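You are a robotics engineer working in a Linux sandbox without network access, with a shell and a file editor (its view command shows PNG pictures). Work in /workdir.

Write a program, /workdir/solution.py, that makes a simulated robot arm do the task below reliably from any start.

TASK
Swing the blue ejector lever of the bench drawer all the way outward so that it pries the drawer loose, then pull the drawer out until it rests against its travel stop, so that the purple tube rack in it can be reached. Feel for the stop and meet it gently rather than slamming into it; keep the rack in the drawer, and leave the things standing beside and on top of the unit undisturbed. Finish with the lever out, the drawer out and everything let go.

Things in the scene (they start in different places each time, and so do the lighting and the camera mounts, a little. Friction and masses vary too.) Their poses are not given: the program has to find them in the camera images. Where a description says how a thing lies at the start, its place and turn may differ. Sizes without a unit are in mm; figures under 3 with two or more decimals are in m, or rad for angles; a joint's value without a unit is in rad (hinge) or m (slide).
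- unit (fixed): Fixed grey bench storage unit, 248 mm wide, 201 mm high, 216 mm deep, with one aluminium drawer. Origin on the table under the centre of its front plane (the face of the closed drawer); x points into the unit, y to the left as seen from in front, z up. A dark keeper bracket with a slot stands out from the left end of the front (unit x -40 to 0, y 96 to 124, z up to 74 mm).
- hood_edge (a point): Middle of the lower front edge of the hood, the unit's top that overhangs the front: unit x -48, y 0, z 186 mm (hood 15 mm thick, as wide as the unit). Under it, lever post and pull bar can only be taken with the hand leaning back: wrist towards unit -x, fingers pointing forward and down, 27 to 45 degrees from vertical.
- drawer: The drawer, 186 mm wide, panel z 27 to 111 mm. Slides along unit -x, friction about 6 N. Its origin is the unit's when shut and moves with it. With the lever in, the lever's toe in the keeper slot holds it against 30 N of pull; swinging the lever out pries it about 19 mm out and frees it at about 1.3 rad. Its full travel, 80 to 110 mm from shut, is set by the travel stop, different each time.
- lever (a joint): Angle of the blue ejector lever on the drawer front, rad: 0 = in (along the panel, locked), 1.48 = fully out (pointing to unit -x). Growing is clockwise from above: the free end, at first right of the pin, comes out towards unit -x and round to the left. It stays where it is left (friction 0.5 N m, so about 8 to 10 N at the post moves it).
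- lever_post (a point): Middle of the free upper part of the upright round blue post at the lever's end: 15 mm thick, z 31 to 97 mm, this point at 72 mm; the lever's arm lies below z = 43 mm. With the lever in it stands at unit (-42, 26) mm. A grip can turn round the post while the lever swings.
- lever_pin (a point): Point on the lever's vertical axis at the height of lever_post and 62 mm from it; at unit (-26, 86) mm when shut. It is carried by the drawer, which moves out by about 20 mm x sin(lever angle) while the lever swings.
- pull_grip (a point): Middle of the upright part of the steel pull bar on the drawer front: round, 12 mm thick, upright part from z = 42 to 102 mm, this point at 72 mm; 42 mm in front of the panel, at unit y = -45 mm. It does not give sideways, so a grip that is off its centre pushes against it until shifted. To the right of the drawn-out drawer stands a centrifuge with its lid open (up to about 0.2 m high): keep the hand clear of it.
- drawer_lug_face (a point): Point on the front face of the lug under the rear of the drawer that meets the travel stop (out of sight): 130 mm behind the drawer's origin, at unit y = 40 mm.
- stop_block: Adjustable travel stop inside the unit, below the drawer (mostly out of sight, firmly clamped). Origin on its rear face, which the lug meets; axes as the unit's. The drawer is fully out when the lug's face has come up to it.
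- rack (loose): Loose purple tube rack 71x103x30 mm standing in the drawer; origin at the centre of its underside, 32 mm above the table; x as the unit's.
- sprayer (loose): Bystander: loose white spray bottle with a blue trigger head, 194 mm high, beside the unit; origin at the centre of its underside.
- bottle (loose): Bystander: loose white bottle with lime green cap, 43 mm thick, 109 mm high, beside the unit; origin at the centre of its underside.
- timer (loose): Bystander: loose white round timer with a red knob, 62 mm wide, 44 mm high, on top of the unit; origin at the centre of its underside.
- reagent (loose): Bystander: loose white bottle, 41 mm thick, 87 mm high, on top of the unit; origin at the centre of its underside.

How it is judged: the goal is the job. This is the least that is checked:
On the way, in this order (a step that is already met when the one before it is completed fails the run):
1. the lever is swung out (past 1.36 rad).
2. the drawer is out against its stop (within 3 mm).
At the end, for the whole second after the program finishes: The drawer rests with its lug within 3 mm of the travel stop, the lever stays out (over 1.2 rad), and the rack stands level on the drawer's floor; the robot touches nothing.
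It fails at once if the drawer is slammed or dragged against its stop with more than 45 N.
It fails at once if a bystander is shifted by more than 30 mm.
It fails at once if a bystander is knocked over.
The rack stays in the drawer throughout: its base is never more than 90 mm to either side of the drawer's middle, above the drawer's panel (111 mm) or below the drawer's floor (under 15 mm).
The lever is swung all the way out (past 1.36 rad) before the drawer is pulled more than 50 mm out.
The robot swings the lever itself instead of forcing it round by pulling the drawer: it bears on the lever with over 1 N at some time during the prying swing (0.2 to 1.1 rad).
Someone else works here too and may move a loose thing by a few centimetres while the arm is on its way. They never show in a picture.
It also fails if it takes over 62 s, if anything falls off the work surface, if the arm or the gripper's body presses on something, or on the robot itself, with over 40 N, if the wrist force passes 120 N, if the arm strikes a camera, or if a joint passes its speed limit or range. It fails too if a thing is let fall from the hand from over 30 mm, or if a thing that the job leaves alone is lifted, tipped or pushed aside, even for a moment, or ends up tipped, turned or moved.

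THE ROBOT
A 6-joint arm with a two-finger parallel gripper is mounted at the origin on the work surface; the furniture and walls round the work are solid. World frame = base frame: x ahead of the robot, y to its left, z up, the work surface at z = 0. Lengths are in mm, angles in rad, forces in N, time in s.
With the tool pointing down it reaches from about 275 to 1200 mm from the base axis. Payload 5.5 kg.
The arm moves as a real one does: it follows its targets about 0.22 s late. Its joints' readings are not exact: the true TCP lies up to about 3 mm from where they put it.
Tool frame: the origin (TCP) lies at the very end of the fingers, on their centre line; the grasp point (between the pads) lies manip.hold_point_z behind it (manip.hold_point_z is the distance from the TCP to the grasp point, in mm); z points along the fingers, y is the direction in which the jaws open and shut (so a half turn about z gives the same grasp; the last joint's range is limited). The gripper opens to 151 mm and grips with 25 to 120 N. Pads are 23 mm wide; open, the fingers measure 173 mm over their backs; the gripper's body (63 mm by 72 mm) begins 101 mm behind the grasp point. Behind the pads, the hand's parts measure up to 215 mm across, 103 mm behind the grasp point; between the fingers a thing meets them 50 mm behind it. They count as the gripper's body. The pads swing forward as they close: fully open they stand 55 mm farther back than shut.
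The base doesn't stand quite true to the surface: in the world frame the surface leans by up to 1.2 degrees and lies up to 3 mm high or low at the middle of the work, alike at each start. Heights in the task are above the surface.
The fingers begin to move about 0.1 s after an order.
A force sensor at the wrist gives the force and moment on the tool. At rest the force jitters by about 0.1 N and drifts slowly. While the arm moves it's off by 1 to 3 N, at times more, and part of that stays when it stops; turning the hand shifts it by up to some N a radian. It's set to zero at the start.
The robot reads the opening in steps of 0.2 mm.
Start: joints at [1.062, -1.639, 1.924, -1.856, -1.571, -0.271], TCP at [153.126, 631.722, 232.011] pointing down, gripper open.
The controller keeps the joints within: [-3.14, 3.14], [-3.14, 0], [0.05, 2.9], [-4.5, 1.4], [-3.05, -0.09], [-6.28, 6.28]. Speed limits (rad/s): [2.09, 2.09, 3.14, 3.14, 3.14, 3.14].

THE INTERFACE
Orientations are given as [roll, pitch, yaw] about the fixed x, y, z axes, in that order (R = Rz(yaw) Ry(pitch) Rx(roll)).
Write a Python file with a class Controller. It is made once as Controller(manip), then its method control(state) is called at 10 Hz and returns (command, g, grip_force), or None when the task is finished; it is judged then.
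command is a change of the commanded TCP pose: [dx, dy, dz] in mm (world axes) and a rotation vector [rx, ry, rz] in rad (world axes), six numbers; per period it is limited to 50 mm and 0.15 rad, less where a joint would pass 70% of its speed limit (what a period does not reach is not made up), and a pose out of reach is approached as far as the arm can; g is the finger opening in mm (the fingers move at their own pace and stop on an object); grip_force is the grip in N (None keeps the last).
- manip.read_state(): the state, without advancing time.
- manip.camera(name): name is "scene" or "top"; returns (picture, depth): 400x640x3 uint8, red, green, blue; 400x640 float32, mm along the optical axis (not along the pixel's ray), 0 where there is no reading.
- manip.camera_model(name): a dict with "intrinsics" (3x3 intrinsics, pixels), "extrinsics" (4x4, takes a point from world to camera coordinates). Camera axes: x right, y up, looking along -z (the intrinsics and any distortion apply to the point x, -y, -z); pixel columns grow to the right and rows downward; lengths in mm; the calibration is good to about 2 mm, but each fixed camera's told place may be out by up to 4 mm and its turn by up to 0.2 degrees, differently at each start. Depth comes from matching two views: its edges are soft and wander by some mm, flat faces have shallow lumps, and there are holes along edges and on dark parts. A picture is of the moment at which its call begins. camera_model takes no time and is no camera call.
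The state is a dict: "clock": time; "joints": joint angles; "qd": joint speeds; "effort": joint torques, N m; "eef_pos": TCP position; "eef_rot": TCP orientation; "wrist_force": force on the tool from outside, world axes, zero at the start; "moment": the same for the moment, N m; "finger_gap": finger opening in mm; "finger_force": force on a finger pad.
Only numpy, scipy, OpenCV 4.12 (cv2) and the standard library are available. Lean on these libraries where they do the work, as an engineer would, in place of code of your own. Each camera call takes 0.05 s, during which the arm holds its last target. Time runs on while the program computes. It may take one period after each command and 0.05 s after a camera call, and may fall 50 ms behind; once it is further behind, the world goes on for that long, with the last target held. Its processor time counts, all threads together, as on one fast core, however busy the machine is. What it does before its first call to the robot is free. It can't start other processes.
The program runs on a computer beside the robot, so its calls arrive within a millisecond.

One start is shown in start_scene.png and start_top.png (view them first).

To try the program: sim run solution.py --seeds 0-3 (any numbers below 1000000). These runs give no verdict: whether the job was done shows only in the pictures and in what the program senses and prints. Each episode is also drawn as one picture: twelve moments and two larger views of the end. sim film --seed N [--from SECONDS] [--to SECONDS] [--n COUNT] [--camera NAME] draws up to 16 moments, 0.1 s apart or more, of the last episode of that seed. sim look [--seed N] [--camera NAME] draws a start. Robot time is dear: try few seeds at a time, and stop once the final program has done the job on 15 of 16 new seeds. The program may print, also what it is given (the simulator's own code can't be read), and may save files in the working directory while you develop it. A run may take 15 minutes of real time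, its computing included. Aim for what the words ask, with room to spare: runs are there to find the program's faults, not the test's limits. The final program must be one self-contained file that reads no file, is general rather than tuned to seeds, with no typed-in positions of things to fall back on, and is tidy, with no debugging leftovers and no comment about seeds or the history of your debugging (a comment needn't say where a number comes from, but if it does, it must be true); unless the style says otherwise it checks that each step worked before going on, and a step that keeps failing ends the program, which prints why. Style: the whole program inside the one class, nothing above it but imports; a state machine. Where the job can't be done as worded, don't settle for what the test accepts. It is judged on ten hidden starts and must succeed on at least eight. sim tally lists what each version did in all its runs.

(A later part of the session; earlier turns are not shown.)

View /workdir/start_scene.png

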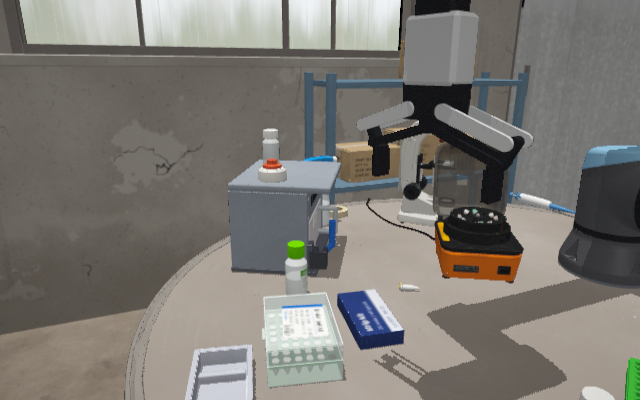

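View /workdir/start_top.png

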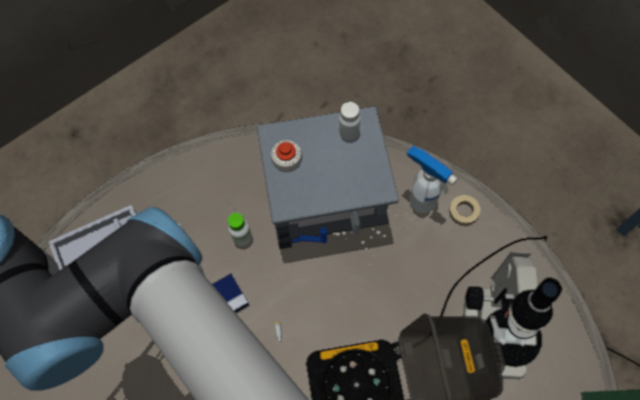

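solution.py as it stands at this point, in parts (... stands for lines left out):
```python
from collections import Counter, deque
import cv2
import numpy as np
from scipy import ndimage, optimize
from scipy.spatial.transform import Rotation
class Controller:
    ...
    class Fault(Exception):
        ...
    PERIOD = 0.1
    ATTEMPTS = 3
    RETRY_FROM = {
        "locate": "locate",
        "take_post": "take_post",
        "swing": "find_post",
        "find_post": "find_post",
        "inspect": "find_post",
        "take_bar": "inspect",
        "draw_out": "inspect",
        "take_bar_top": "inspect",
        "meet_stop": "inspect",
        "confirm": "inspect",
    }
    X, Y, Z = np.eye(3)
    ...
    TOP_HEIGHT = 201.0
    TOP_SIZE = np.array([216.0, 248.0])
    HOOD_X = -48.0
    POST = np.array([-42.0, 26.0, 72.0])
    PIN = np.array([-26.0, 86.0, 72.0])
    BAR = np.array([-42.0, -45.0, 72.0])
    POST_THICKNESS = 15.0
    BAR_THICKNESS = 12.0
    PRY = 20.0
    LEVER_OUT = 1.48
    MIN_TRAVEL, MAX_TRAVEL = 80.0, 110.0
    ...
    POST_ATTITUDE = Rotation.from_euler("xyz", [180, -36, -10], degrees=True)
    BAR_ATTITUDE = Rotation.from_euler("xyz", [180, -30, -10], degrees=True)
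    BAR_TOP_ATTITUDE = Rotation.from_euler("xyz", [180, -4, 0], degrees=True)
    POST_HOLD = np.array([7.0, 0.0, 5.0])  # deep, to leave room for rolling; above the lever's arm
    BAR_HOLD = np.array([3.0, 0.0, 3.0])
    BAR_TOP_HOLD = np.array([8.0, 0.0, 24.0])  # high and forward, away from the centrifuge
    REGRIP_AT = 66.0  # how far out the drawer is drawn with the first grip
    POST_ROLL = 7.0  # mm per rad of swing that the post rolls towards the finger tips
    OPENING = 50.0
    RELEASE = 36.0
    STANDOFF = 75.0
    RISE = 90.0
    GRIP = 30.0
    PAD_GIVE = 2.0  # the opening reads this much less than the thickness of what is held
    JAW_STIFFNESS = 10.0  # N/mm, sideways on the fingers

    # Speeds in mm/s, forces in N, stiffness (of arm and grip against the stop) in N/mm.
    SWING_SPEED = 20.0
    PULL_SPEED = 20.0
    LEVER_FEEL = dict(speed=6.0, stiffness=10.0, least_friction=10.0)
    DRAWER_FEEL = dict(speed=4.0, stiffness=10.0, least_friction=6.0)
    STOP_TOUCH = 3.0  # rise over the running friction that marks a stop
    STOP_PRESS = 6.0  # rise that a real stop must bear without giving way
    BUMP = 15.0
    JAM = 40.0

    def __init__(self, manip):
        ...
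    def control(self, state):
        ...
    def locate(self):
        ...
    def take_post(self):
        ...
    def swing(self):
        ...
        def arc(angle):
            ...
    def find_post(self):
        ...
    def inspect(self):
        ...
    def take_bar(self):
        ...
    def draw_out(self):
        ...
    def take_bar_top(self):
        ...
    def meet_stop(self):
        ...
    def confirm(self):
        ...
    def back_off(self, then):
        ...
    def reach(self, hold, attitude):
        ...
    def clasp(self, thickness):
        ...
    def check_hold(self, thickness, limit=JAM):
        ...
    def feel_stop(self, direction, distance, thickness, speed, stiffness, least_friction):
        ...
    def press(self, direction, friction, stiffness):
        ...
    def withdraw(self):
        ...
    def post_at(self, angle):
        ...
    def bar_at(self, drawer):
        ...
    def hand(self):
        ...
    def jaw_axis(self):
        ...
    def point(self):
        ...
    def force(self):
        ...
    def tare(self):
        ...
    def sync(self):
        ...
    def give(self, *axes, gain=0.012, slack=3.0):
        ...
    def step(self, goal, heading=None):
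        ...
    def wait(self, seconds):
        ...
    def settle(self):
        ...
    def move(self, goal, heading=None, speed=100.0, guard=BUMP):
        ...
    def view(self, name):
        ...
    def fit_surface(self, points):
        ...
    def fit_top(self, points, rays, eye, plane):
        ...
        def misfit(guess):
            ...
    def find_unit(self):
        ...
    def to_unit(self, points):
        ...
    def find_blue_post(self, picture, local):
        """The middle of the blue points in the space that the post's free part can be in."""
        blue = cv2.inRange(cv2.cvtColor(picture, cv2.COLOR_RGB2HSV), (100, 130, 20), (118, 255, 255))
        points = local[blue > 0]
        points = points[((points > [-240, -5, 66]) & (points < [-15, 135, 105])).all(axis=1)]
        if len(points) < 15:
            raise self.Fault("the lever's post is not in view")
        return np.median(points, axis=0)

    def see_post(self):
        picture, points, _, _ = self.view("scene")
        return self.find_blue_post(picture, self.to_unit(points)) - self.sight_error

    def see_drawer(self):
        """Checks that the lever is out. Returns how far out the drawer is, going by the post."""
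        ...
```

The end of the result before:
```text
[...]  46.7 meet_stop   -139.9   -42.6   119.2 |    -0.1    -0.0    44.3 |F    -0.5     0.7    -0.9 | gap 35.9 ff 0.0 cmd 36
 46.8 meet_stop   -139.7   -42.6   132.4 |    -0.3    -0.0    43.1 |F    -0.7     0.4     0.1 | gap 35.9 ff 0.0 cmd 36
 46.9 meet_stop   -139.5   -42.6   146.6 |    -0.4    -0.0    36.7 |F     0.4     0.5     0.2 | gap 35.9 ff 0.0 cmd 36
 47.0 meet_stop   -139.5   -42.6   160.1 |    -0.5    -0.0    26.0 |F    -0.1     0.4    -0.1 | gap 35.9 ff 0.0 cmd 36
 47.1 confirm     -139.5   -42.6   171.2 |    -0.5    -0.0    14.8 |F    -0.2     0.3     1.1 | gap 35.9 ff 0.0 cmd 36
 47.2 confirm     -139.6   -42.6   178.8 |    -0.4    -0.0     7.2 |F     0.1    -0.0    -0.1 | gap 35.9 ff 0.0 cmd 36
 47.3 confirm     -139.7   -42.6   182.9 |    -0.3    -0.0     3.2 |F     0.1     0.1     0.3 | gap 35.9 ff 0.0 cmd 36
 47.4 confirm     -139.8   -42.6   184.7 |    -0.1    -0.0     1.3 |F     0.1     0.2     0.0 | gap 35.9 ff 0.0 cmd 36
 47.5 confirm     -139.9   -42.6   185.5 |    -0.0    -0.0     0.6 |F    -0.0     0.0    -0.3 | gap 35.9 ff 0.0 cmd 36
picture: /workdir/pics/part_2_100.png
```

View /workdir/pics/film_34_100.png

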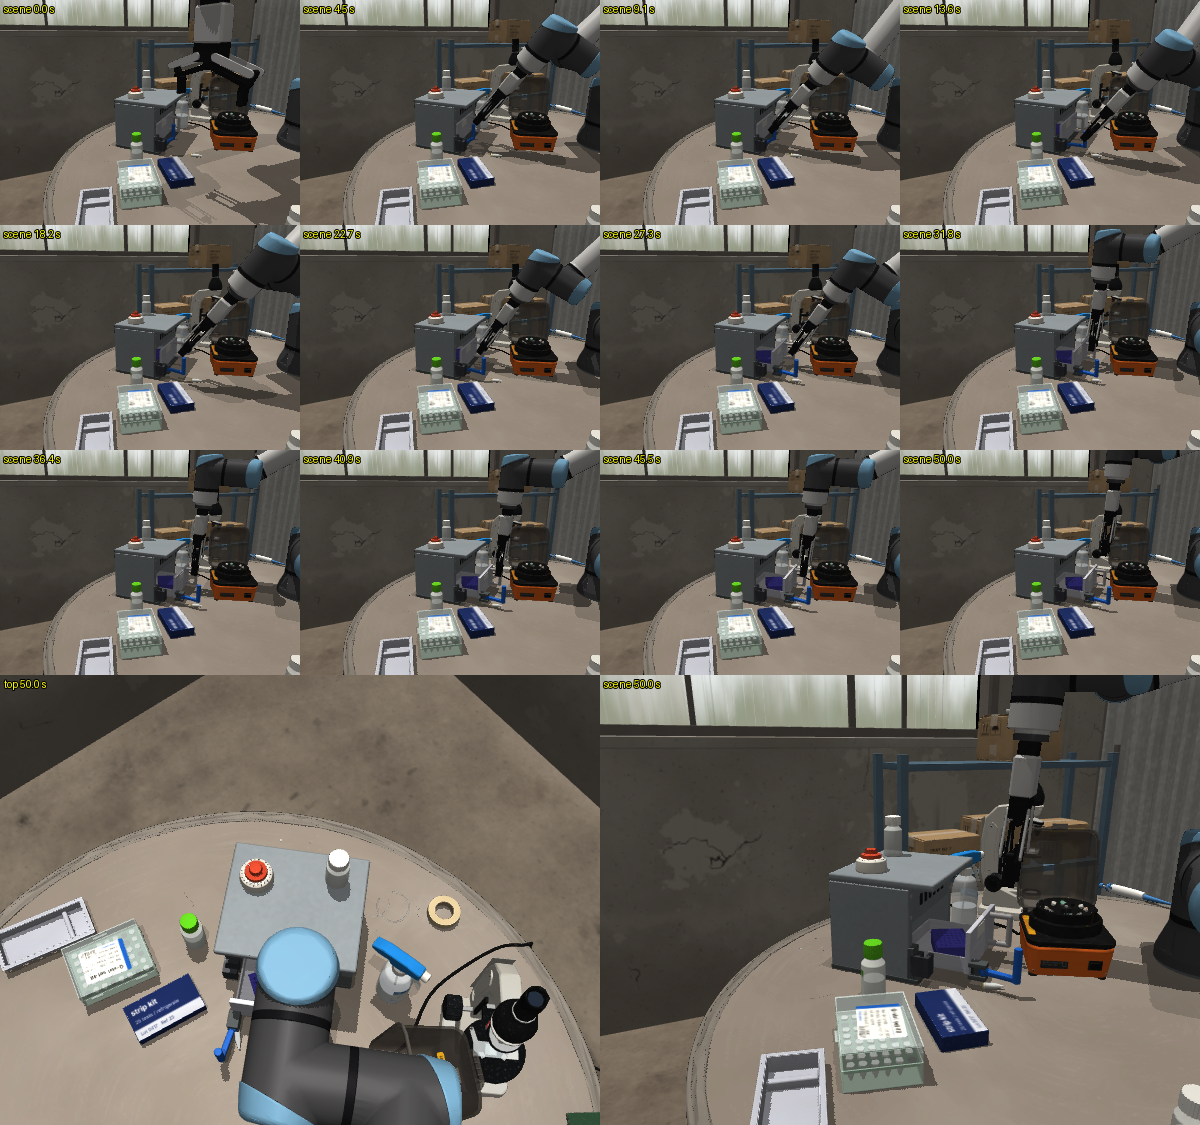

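```bash
cd /workdir; sed -i 's/speed=4.0, stiffness=10.0/speed=4.0, stiffness=20.0/' solution.py; awk 'length>110' solution.py; sim run solution.py --seeds 200-207 | grep -v -e 'printed:' 
```

```text
seed 200: ran (45.05 s)
  peaks (forces smoothed over 0.04 s; joint_speed as a share of its limit): {'wrist_N': 26.61, 'joint_speed': 0.32}
    Done: the lever is out and the drawer is at its stop, 96 mm out.
seed 201: ran (43.05 s)
  peaks (forces smoothed over 0.04 s; joint_speed as a share of its limit): {'wrist_N': 27.44, 'joint_speed': 0.3}
    Done: the lever is out and the drawer is at its stop, 87 mm out.
seed 202: ran (43.85 s)
  peaks (forces smoothed over 0.04 s; joint_speed as a share of its limit): {'wrist_N': 23.88, 'joint_speed': 0.33}
    Done: the lever is out and the drawer is at its stop, 88 mm out.
seed 203: ran (45.15 s)
  peaks (forces smoothed over 0.04 s; joint_speed as a share of its limit): {'wrist_N': 23.13, 'joint_speed': 0.32}
    Done: the lever is out and the drawer is at its stop, 91 mm out.
seed 204: ran (45.25 s)
  peaks (forces smoothed over 0.04 s; joint_speed as a share of its limit): {'wrist_N': 24.18, 'joint_speed': 0.33}
    Done: the lever is out and the drawer is at its stop, 90 mm out.
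seed 205: ran (48.15 s)
  peaks (forces smoothed over 0.04 s; joint_speed as a share of its limit): {'wrist_N': 21.1, 'joint_speed': 0.29}
    Done: the lever is out and the drawer is at its stop, 103 mm out.
seed 206: ran (49.45 s)
  peaks (forces smoothed over 0.04 s; joint_speed as a share of its limit): {'wrist_N': 24.66, 'joint_speed': 0.33}
    Done: the lever is out and the drawer is at its stop, 110 mm out.
seed 207: ran (33.5 s)
  peaks (forces smoothed over 0.04 s; joint_speed as a share of its limit): {'wrist_N': 21.54, 'joint_speed': 0.29}
    Trying again after draw_out: the lever's post is not in view
    Trying again after inspect: the lever's post is not in view
    Trying again after find_post: the lever's post is not in view
    Trying again after find_post: the lever's post is not in view
    Giving up in find_post: the lever's post is not in view
seed 200 drawn, picture: /workdir/pics/film_42_200.png
seed 201 drawn, picture: /workdir/pics/film_42_201.png
seed 202 drawn, picture: /workdir/pics/film_42_202.png
seed 203 drawn, picture: /workdir/pics/film_42_203.png
seed 204 drawn, picture: /workdir/pics/film_42_204.png
seed 205 drawn, picture: /workdir/pics/film_42_205.png
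seed 206 drawn, picture: /workdir/pics/film_42_206.png
seed 207 drawn, picture: /workdir/pics/film_42_207.png
8 run
```

View /workdir/pics/film_42_207.png

```bash
cd /workdir; cat solution.py > cap.py; cat >> cap.py <<'E'

import pickle
_C=Controller
class Controller(_C):
    shots=[]
    def find_blue_post(self,picture,local):
        self.shots.append((self.state,picture,local.astype('f4')));pickle.dump(self.shots,open('shots.pkl','wb'))
        return _C.find_blue_post(self,picture,local)
    ATTEMPTS=1
E
sim run cap.py --seeds 207; cat > s.py <<'E'
import pickle,numpy as np,cv2
rows=[]
for st,im,U in pickle.load(open('shots.pkl','rb')):
    hsv=cv2.cvtColor(im,cv2.COLOR_RGB2HSV);b=cv2.inRange(hsv,(100,130,20),(118,255,255))>0
    box=((U>[-240,-5,66])&(U<[-15,135,105])).all(2)
    print(st,(b&box).sum())
    h=cv2.applyColorMap(np.clip(np.nan_to_num(U[...,1])+100,0,255).astype('u1'),cv2.COLORMAP_TURBO);h[np.isnan(U[...,0])]=0
    m=np.dstack([b,box,b&box]).astype('u1')*255
    sl=np.s_[200:310,290:440];rows.append(cv2.resize(np.hstack([im[sl][...,::-1],h[sl],m[sl]]),None,fx=4,fy=4,interpolation=0))
cv2.imwrite('z.png',np.vstack(rows))
E
python3 s.py
```

View /workdir/z.png

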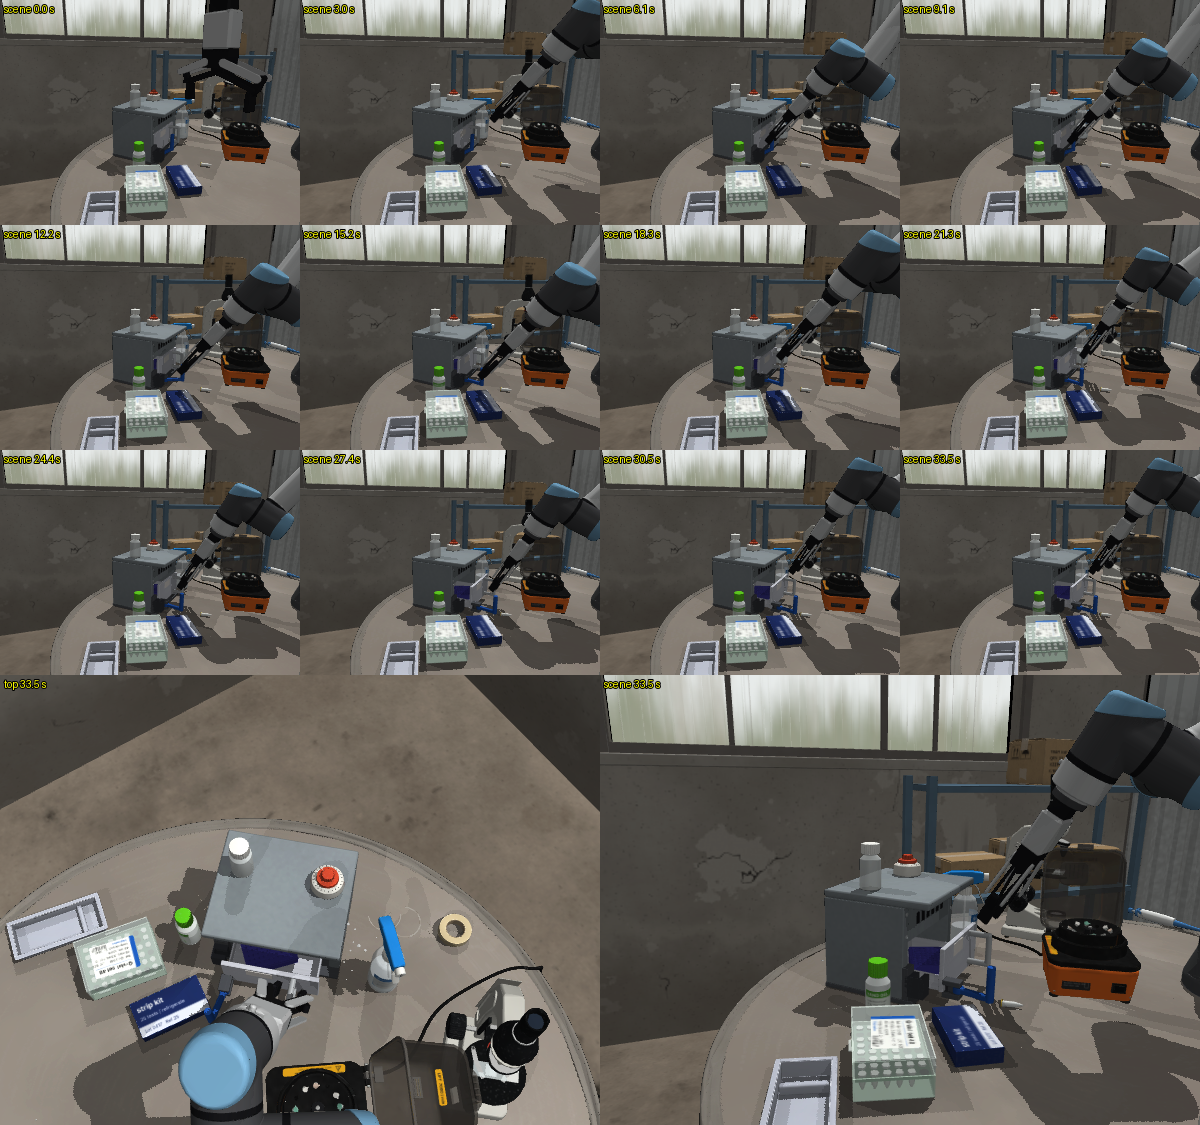

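```text
seed 207: ran (30.5 s)
  peaks (forces smoothed over 0.04 s; joint_speed as a share of its limit): {'wrist_N': 21.54, 'joint_speed': 0.29}
  printed:
    Giving up in draw_out: the lever's post is not in view
seed 207 drawn, picture: /workdir/pics/film_43_207.png
1 run
locate 33
inspect 23
draw_out 7
```

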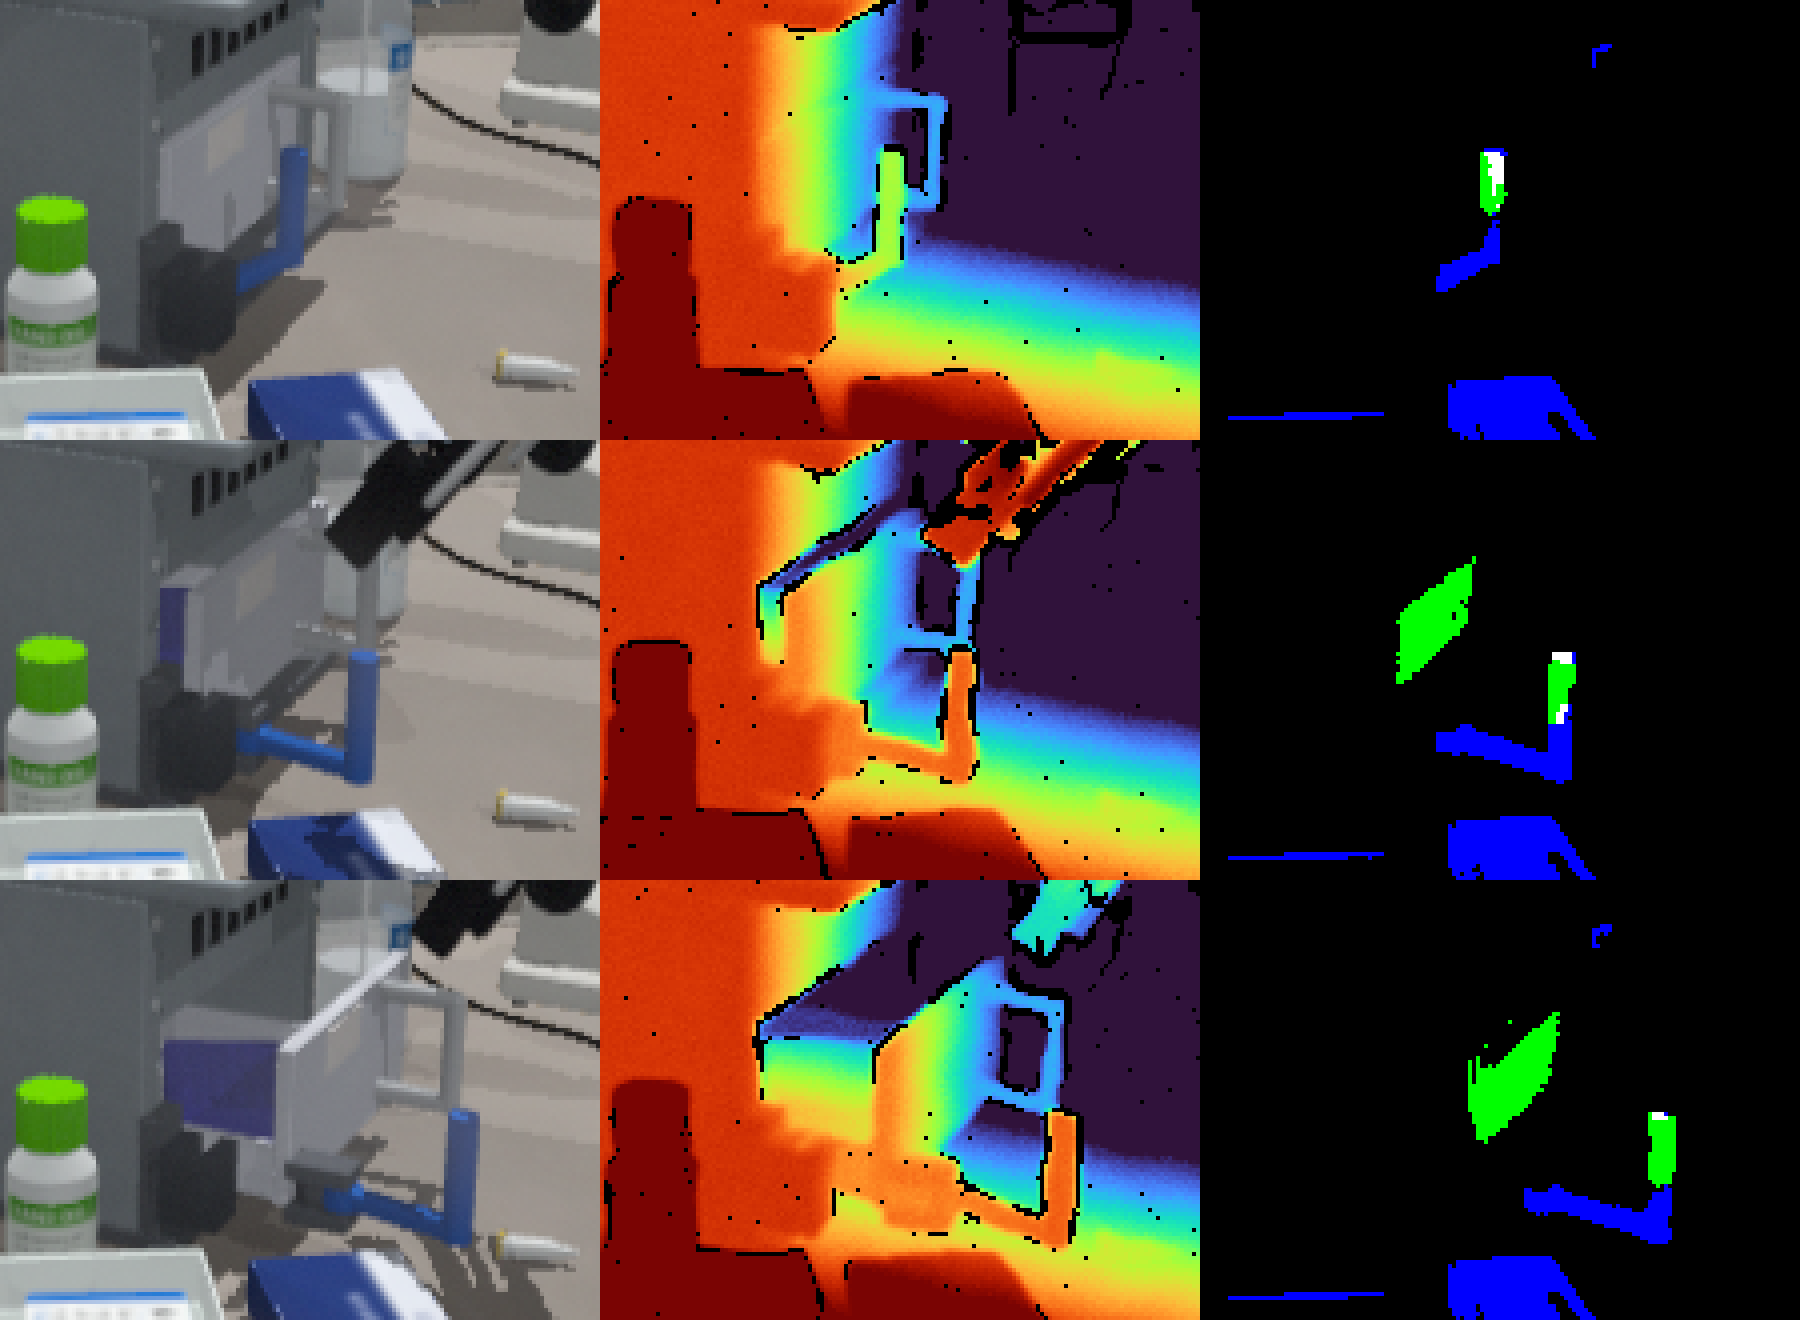

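```bash
cd /workdir; cat > s2.py <<'E'
import pickle,glob,numpy as np,cv2,io,contextlib
from scipy import ndimage
from solution import Controller
S=[(st,im,U) for st,im,U in pickle.load(open('shots.pkl','rb'))]
for f in sorted(glob.glob('data0/*'))+['data/d0_1635.pkl']:
    d=pickle.load(open(f,'rb'))
    class M:
        def camera(s,n):return d[n][0]
        def camera_model(s,n):return d[n+'_m']
    c=Controller(M());c.find_unit();p,P,_,_=c.view('scene');S.append((f,p,c.to_unit(P)))
for st,im,U in S:
    hsv=cv2.cvtColor(im,cv2.COLOR_RGB2HSV)
    box=((U>[-240,-5,66])&(U<[-15,135,105])).all(2)
    p=c.find_blue_post(im,U) if st!='draw_out' else np.array([-152,99,80])
    near=box&(np.hypot(U[...,0]-p[0],U[...,1]-p[1])<12)
    grey=((U>[-80,-90,66])&(U<[10,130,105])).all(2)&~ndimage.binary_dilation(near,iterations=3)&(hsv[...,0]<119)&(hsv[...,0]>99)
    print(st,near.sum(),'post H',np.percentile(hsv[near][:,0],[5,50,95]),'S',np.percentile(hsv[near][:,1],[5,50,95]),'grey S',grey.sum(),np.percentile(np.r_[hsv[grey][:,1],0],[50,95,100]), p.round(1))
E
python3 s2.py
```

```text
locate 69 post H [111. 112. 112.] S [113.4 126.  137.6] grey S 691 [15. 25. 34.] [-43.3  28.   90.6]
inspect 83 post H [110. 112. 113.] S [107.1 121.  156.9] grey S 695 [16. 29. 74.] [-104.7   97.7   93.1]
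draw_out 95 post H [111. 113. 114.] S [102.7 111.  126.3] grey S 599 [16. 27. 82.] [-152   99   80]
data0/d0_870.pkl 68 post H [107.35 108.   109.  ] S [197.7 206.  212. ] grey S 647 [15. 28. 42.] [-40.9  34.1  82.8]
data0/d1_871.pkl 49 post H [108. 109. 110.] S [205.  210.  219.6] grey S 568 [14.  33.6 44. ] [-43.6  31.5  79.9]
data0/d2_873.pkl 75 post H [107. 107. 108.] S [196.4 208.  214. ] grey S 218 [22. 31. 36.] [-40.7  27.5  80.8]
data0/d3_869.pkl 39 post H [110. 110. 111.] S [156.8 160.  164.1] grey S 712 [10. 26. 35.] [-44.9  28.7  77.9]
data0/d4_909.pkl 66 post H [108. 108. 109.] S [204.  214.  222.5] grey S 304 [16. 29. 35.] [-40.1  29.2  80.4]
data0/d5_906.pkl 59 post H [109. 109. 110.] S [145.9 166.  171.1] grey S 97 [21. 26. 28.] [-41.   29.2  79. ]
data0/d6_912.pkl 68 post H [110. 111. 111.] S [161.7 171.  175. ] grey S 373 [15. 28. 30.] [-40.8  31.4  80.2]
data0/d7_915.pkl 56 post H [109.75 110.   111.  ] S [ 95.   169.   173.25] grey S 460 [ 13.  20. 102.] [-44.6  28.6  80. ]
data/d0_1635.pkl 64 post H [107.   108.   111.85] S [121.75 211.   220.85] grey S 389 [19. 27. 42.] [-42.   33.1  82.5]
```

```bash
cd /workdir; python3 - <<'E'
s=open('solution.py').read()
a=s.index('        """The middle of the blue points');b=s.index("    def see_post")
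s=s[:a]+'''        """The middle of the foremost blue patch in the space that the post's free part can be in."""
        blue = cv2.inRange(cv2.cvtColor(picture, cv2.COLOR_RGB2HSV), (98, 65, 20), (118, 255, 255)) > 0
        within = ((local > [-240, -5, 66]) & (local < [-15, 135, 105])).all(axis=2)
        labels, _ = ndimage.label(blue & within, np.ones((3, 3)))
        patches = np.flatnonzero(np.bincount(labels[labels > 0]) >= 15)
        if len(patches) == 0:
            raise self.Fault("the lever's post is not in view")
        return min((np.median(local[labels == patch], axis=0) for patch in patches), key=lambda middle: middle[0])

'''+s[b:]
s=s.replace('''        return min((np.median(local[labels == patch], axis=0) for patch in patches), key=lambda middle: middle[0])
''','''        middles = [np.median(local[labels == patch], axis=0) for patch in patches]
        return min(middles, key=lambda middle: middle[0])
''')
open('solution.py','w').write(s)
E
sed -i "s/ if st!='draw_out' else np.array(\[-152,99,80\])//" s2.py; python3 s2.py | awk '{print $1,$(NF-3),$(NF-2),$(NF-1),$NF}'; sim run solution.py --seeds 207,300-307 | grep -v -e 'printed:' -e drawn
```

```text
locate 34.] [-41.6 27.5 82.8]
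inspect 74.] [-103.6 100.1 82.3]
draw_out 82.] [-154.5 99.5 81.5]
data0/d0_870.pkl 42.] [-40.9 34.1 82.6]
data0/d1_871.pkl ] [-43.6 31.4 79.2]
data0/d2_873.pkl 36.] [-40.5 27.2 80.7]
data0/d3_869.pkl 35.] [-44.9 28.7 77.9]
data0/d4_909.pkl 35.] [-40.1 29.2 80.4]
data0/d5_906.pkl [-41. 29.2 79. ]
data0/d6_912.pkl 30.] [-40.8 31.3 79.6]
data0/d7_915.pkl 102.] [-44.6 28.3 78.6]
data/d0_1635.pkl 42.] [-42.5 32.1 83.3]
seed 207: ran (47.85 s)
  peaks (forces smoothed over 0.04 s; joint_speed as a share of its limit): {'wrist_N': 27.44, 'joint_speed': 0.29}
    Done: the lever is out and the drawer is at its stop, 106 mm out.
seed 300: ran (48.95 s)
  peaks (forces smoothed over 0.04 s; joint_speed as a share of its limit): {'wrist_N': 25.24, 'joint_speed': 0.32}
    Done: the lever is out and the drawer is at its stop, 103 mm out.
seed 301: ran (49.35 s)
  peaks (forces smoothed over 0.04 s; joint_speed as a share of its limit): {'wrist_N': 21.53, 'joint_speed': 0.31}
    Done: the lever is out and the drawer is at its stop, 107 mm out.
seed 302: ran (49.45 s)
  peaks (forces smoothed over 0.04 s; joint_speed as a share of its limit): {'wrist_N': 24.3, 'joint_speed': 0.3}
    Done: the lever is out and the drawer is at its stop, 108 mm out.
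seed 303: ran (47.15 s)
  peaks (forces smoothed over 0.04 s; joint_speed as a share of its limit): {'wrist_N': 23.58, 'joint_speed': 0.38}
    Done: the lever is out and the drawer is at its stop, 97 mm out.
seed 304: ran (43.05 s)
  peaks (forces smoothed over 0.04 s; joint_speed as a share of its limit): {'wrist_N': 20.91, 'joint_speed': 0.36}
    Done: the lever is out and the drawer is at its stop, 85 mm out.
seed 305: ran (43.15 s)
  peaks (forces smoothed over 0.04 s; joint_speed as a share of its limit): {'wrist_N': 21.35, 'joint_speed': 0.3}
    Done: the lever is out and the drawer is at its stop, 83 mm out.
seed 306: ran (48.75 s)
  peaks (forces smoothed over 0.04 s; joint_speed as a share of its limit): {'wrist_N': 22.37, 'joint_speed': 0.31}
    Done: the lever is out and the drawer is at its stop, 107 mm out.
seed 307: ran (43.35 s)
  peaks (forces smoothed over 0.04 s; joint_speed as a share of its limit): {'wrist_N': 21.15, 'joint_speed': 0.37}
    Done: the lever is out and the drawer is at its stop, 82 mm out.
9 run
```

```bash
cd /workdir; sim run solution.py --seeds 308-315 | grep -v -e 'printed:' -e drawn; python3 - <<'E'
import cv2,glob,numpy as np
T=[]
for s in range(300,316):
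    f=sorted(glob.glob('pics/film_*_%d.png'%s))[-1];i=cv2.imread(f)
    t=np.hstack([i[790:1080,130:430],i[790:1080,790:1090]]);cv2.putText(t,str(s),(5,20),0,.7,(0,255,255),2);T.append(t)
for k in(0,1):cv2.imwrite('end%d.png'%k,np.vstack([np.hstack(T[k*8+r*2:k*8+r*2+2]) for r in range(4)]))
E
sim tally; sed -n 175,300p solution.py
```

View /workdir/end0.png

View /workdir/end1.png

```text
seed 308: ran (48.65 s)
  peaks (forces smoothed over 0.04 s; joint_speed as a share of its limit): {'wrist_N': 26.63, 'joint_speed': 0.39}
    Done: the lever is out and the drawer is at its stop, 108 mm out.
seed 309: ran (45.15 s)
  peaks (forces smoothed over 0.04 s; joint_speed as a share of its limit): {'wrist_N': 22.17, 'joint_speed': 0.33}
    Done: the lever is out and the drawer is at its stop, 88 mm out.
seed 310: ran (44.95 s)
  peaks (forces smoothed over 0.04 s; joint_speed as a share of its limit): {'wrist_N': 26.04, 'joint_speed': 0.34}
    Done: the lever is out and the drawer is at its stop, 96 mm out.
seed 311: ran (43.65 s)
  peaks (forces smoothed over 0.04 s; joint_speed as a share of its limit): {'wrist_N': 23.69, 'joint_speed': 0.33}
    Done: the lever is out and the drawer is at its stop, 84 mm out.
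seed 312: ran (42.25 s)
  peaks (forces smoothed over 0.04 s; joint_speed as a share of its limit): {'wrist_N': 26.56, 'joint_speed': 0.39}
    Done: the lever is out and the drawer is at its stop, 84 mm out.
seed 313: ran (46.45 s)
  peaks (forces smoothed over 0.04 s; joint_speed as a share of its limit): {'wrist_N': 25.36, 'joint_speed': 0.32}
    Done: the lever is out and the drawer is at its stop, 96 mm out.
seed 314: ran (49.35 s)
  peaks (forces smoothed over 0.04 s; joint_speed as a share of its limit): {'wrist_N': 22.52, 'joint_speed': 0.3}
    Done: the lever is out and the drawer is at its stop, 109 mm out.
seed 315: ran (49.25 s)
  peaks (forces smoothed over 0.04 s; joint_speed as a share of its limit): {'wrist_N': 21.36, 'joint_speed': 0.29}
    Done: the lever is out and the drawer is at its stop, 110 mm out.
8 run
version 1, probe.py: 9 runs, on seeds 0-7,100; peak wrist force 0 N, highest fall 0 mm, largest shift of a thing to be left alone 0 mm
version 2, dbg.py: 1 runs, on seeds 0; peak wrist force 51 N, highest fall 0 mm, largest shift of a thing to be left alone 0 mm
version 3, dbg.py: 3 runs, on seeds 0-2; peak wrist force 58 N, highest fall 0 mm, largest shift of a thing to be left alone 0 mm
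version 4, dbg.py: 3 runs, on seeds 0-2; peak wrist force 26 N, highest fall 0 mm, largest shift of a thing to be left alone 0 mm
version 5, touch.py: 4 runs, on seeds 0-3; peak wrist force 16 N, highest fall 0 mm, largest shift of a thing to be left alone 0 mm
version 6, inj.py: 4 runs, on seeds 0-3; peak wrist force 27 N, highest fall 0 mm, largest shift of a thing to be left alone 0 mm
version 7, solution.py: 8 runs, on seeds 100-107; peak wrist force 44 N, highest fall 0 mm, largest shift of a thing to be left alone 0 mm
version 8, dbg.py: 2 runs, on seeds 0,100; peak wrist force 27 N, highest fall 0 mm, largest shift of a thing to be left alone 0 mm
version 9, solution.py: 8 runs, on seeds 200-207; peak wrist force 27 N, highest fall 0 mm, largest shift of a thing to be left alone 0 mm
version 10, cap.py: 1 runs, on seeds 207; peak wrist force 22 N, highest fall 0 mm, largest shift of a thing to be left alone 0 mm
version 11, solution.py as it stands: 17 runs, on seeds 207,300-315; peak wrist force 27 N, highest fall 0 mm, largest shift of a thing to be left alone 0 mm
    def find_post(self):
        """Reads the angle of a lever left part of the way out."""
        yield from self.settle()
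        post = self.see_post()
        angles = np.linspace(0, self.LEVER_OUT, 75)
        self.lever = min(angles, key=lambda angle: np.linalg.norm((self.post_at(angle) - post)[:2]))
        if np.linalg.norm((self.post_at(self.lever) - post)[:2]) > 15:
            raise self.Fault("the lever's post is not on its arc")
        return "take_post"

    def inspect(self):
        """Confirms by sight that the lever is out, and picks the grip to suit the drawer's place."""
        yield from self.settle()
        self.drawer = self.see_drawer()
        return "take_bar" if self.drawer < self.REGRIP_AT - 8.0 else "take_bar_top"

    def take_bar(self):
        yield from self.reach(self.bar_at(self.drawer) + self.BAR_HOLD, self.BAR_ATTITUDE)
        yield from self.clasp(self.BAR_THICKNESS)
        return "draw_out"

    def draw_out(self):
        """Pulls the bar out from under the hood, well short of the nearest place the stop can be."""
        end = self.goal[0] - (self.REGRIP_AT - self.drawer)
        while self.goal[0] > end + 0.01:
            self.check_hold(self.BAR_THICKNESS, limit=25.0)
            advance = min(self.PULL_SPEED * self.PERIOD, self.goal[0] - end)
            yield self.step(self.goal - advance * self.X + self.give(self.Y, self.Z))
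        yield from self.wait(0.4)
        yield from self.withdraw()
        self.drawer = self.see_drawer()
        if self.drawer < self.REGRIP_AT - 8.0:
            raise self.Fault(f"the drawer came only {self.drawer:.0f} mm out")
        return "take_bar_top"

    def take_bar_top(self):
        yield from self.reach(self.bar_at(self.drawer) + self.BAR_TOP_HOLD, self.BAR_TOP_ATTITUDE)
        yield from self.clasp(self.BAR_THICKNESS)
        return "meet_stop"

    def meet_stop(self):
        """Draws the drawer on slowly until the stop is felt."""
        shut = self.point()[0] + self.drawer
        distance = self.MAX_TRAVEL + 10.0 - self.drawer
        yield from self.feel_stop(-self.X, distance, self.BAR_THICKNESS, **self.DRAWER_FEEL)
        self.drawer = shut - self.point()[0]
        if self.drawer < self.MIN_TRAVEL - 6.0:
            raise self.Fault(f"the drawer stuck {self.drawer:.0f} mm out")
        yield from self.withdraw()
        return "confirm"

    def confirm(self):
        """Confirms that the drawer stayed where it was let go and that the hand is free."""
        yield from self.settle()
        seen = self.see_drawer()
        if abs(seen - self.drawer) > 8.0:
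            raise self.Fault(f"the drawer is {seen:.0f} mm out, not {self.drawer:.0f} mm")
        if np.linalg.norm(self.force()) > self.BUMP / 2:
            raise self.Fault("the hand still touches something")
        print(f"Done: the lever is out and the drawer is at its stop, {self.drawer:.0f} mm out.")
        return "done"

    def back_off(self, then):
        """Takes the load off the hand and gets it clear after a fault."""
        if self.goal is not None:
            yield self.step(self.point())
            yield from self.withdraw()
        return then

    # ---------------------------------------------------------------- gripping and feeling

    def reach(self, hold, attitude):
        """Brings the open fingers round an upright, coming in along their own axis."""
        self.opening = self.OPENING
        yield from self.move(hold - self.STANDOFF * attitude.apply(self.Z), attitude, speed=150)
        yield from self.settle()
        self.tare()
        self.sync()
        self.engaged = True
        yield from self.move(hold, speed=70)
        yield from self.settle()
        if np.linalg.norm(self.force()) > self.BUMP / 2:
            raise self.Fault("the open fingers press on something")

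    def clasp(self, thickness):
        """Closes on an upright that does not give, shifting the hand until it is centred on it."""
        self.tare()
        jaws = self.jaw_axis()
        held = thickness - self.PAD_GIVE
        self.opening = thickness + 26.0
        yield from self.wait(0.2)
        while self.opening > held:
            load = self.force() @ jaws
            if abs(load) > 2.5:
                # One pad touches: the upright is off centre by half of the play that is left.
                yield self.step(self.goal)
                play = max(self.sensed["finger_gap"] - thickness, 0.0)
                shift = np.sign(load) * play / 2 + self.force() @ jaws / self.JAW_STIFFNESS
                yield self.step(self.goal + shift * jaws)
                yield from self.wait(0.4)
            self.opening -= 2.0
            yield self.step(self.goal)
        self.opening = 0.0
        for _ in range(8):
            yield self.step(self.goal + self.give(jaws, gain=0.03, slack=1.0))
        self.check_hold(thickness)

    def check_hold(self, thickness, limit=JAM):
        gap = self.sensed["finger_gap"]
        if abs(gap - (thickness - self.PAD_GIVE)) > 4.0 or self.sensed["finger_force"] < self.GRIP / 3:
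            raise self.Fault(f"no proper grip, the fingers are {gap:.1f} mm apart")
        if np.linalg.norm(self.force()) > limit:
            raise self.Fault(f"it jams, with {np.linalg.norm(self.force()):.0f} N on the hand")

    def feel_stop(self, direction, distance, thickness, speed, stiffness, least_friction):
        """Creeps on until the resistance rises over the running friction and does not give way."""
        sideways = np.cross(self.Z, direction)
        end = self.goal @ direction + distance
        recent = deque([-self.force() @ direction], maxlen=15)
        while self.goal @ direction < end:
            self.check_hold(thickness)
            resistance, friction = -self.force() @ direction, max(np.median(recent), least_friction)
            recent.append(resistance)
            if resistance > friction + self.STOP_TOUCH:
                # The arm trails its target, so the lead is taken back before it turns into force.
                yield self.step(self.goal - 0.22 * speed * direction)
```

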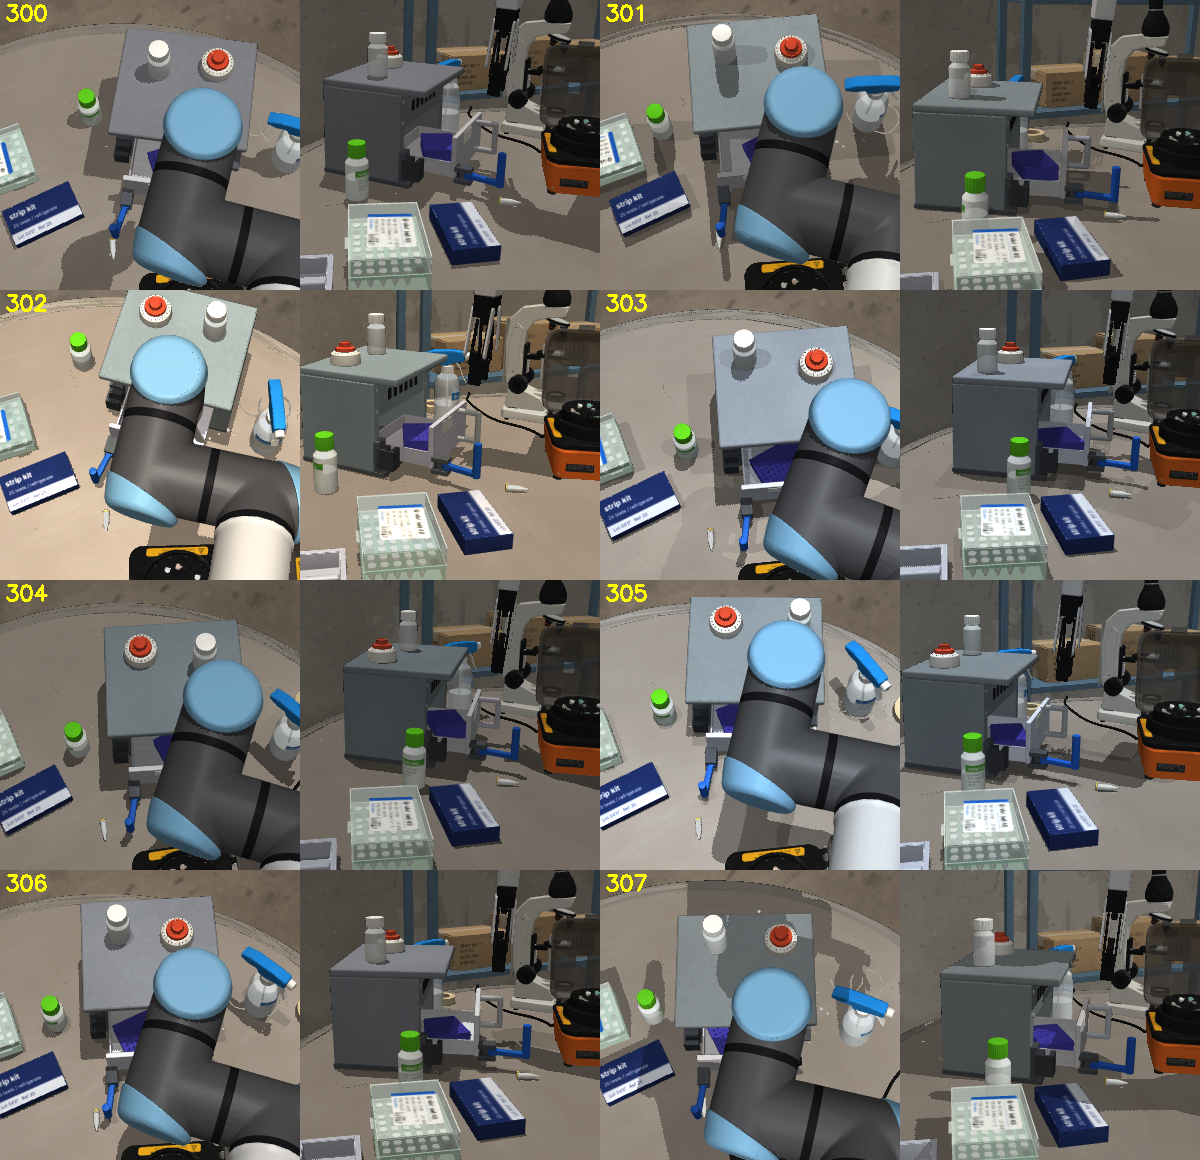

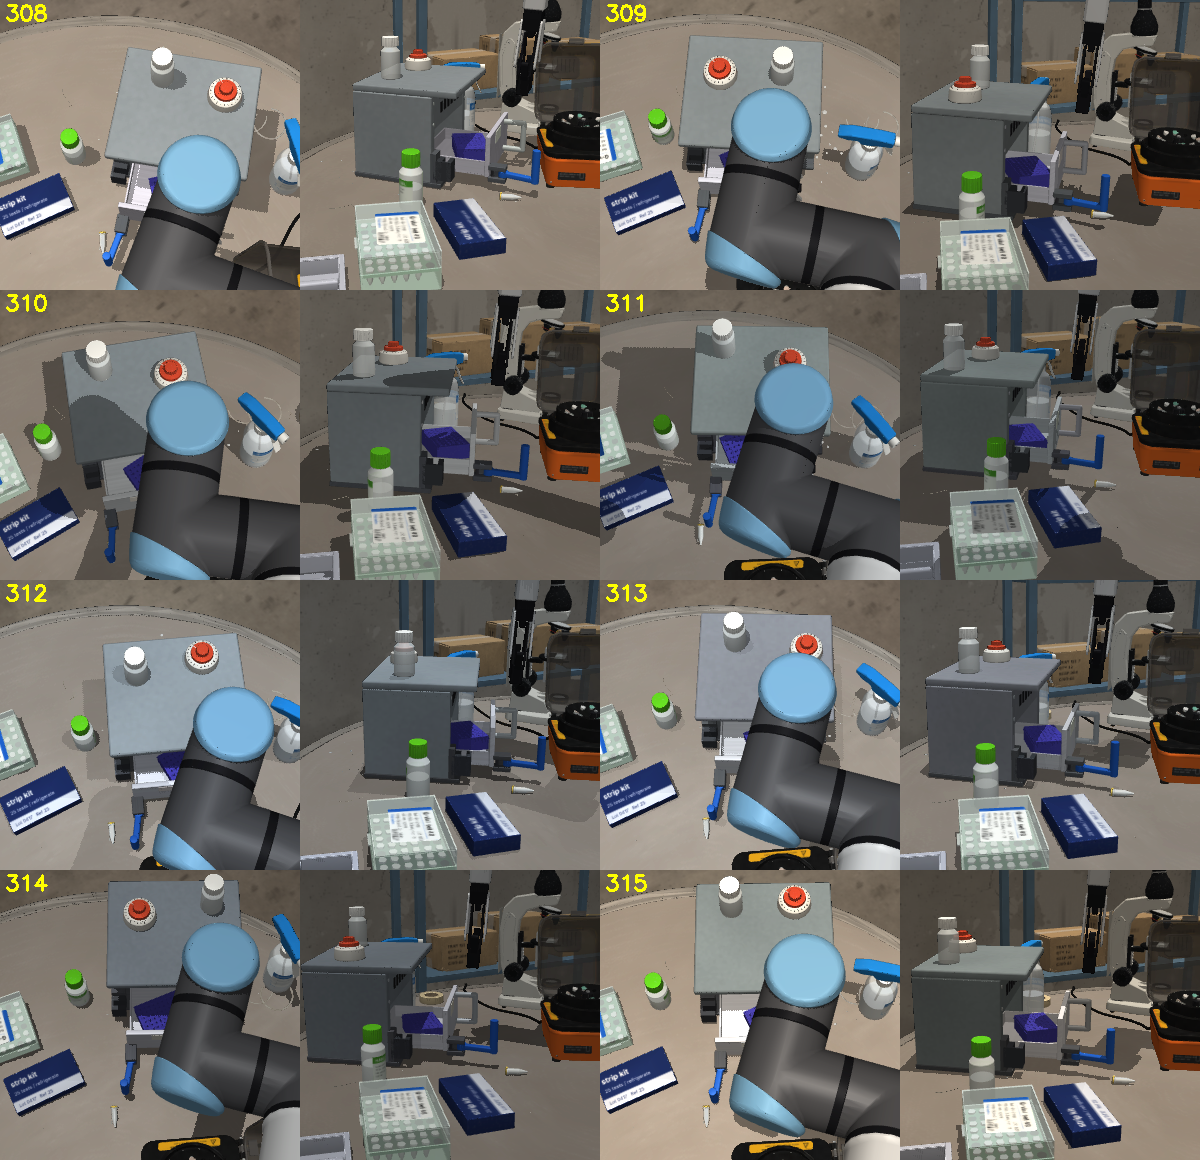

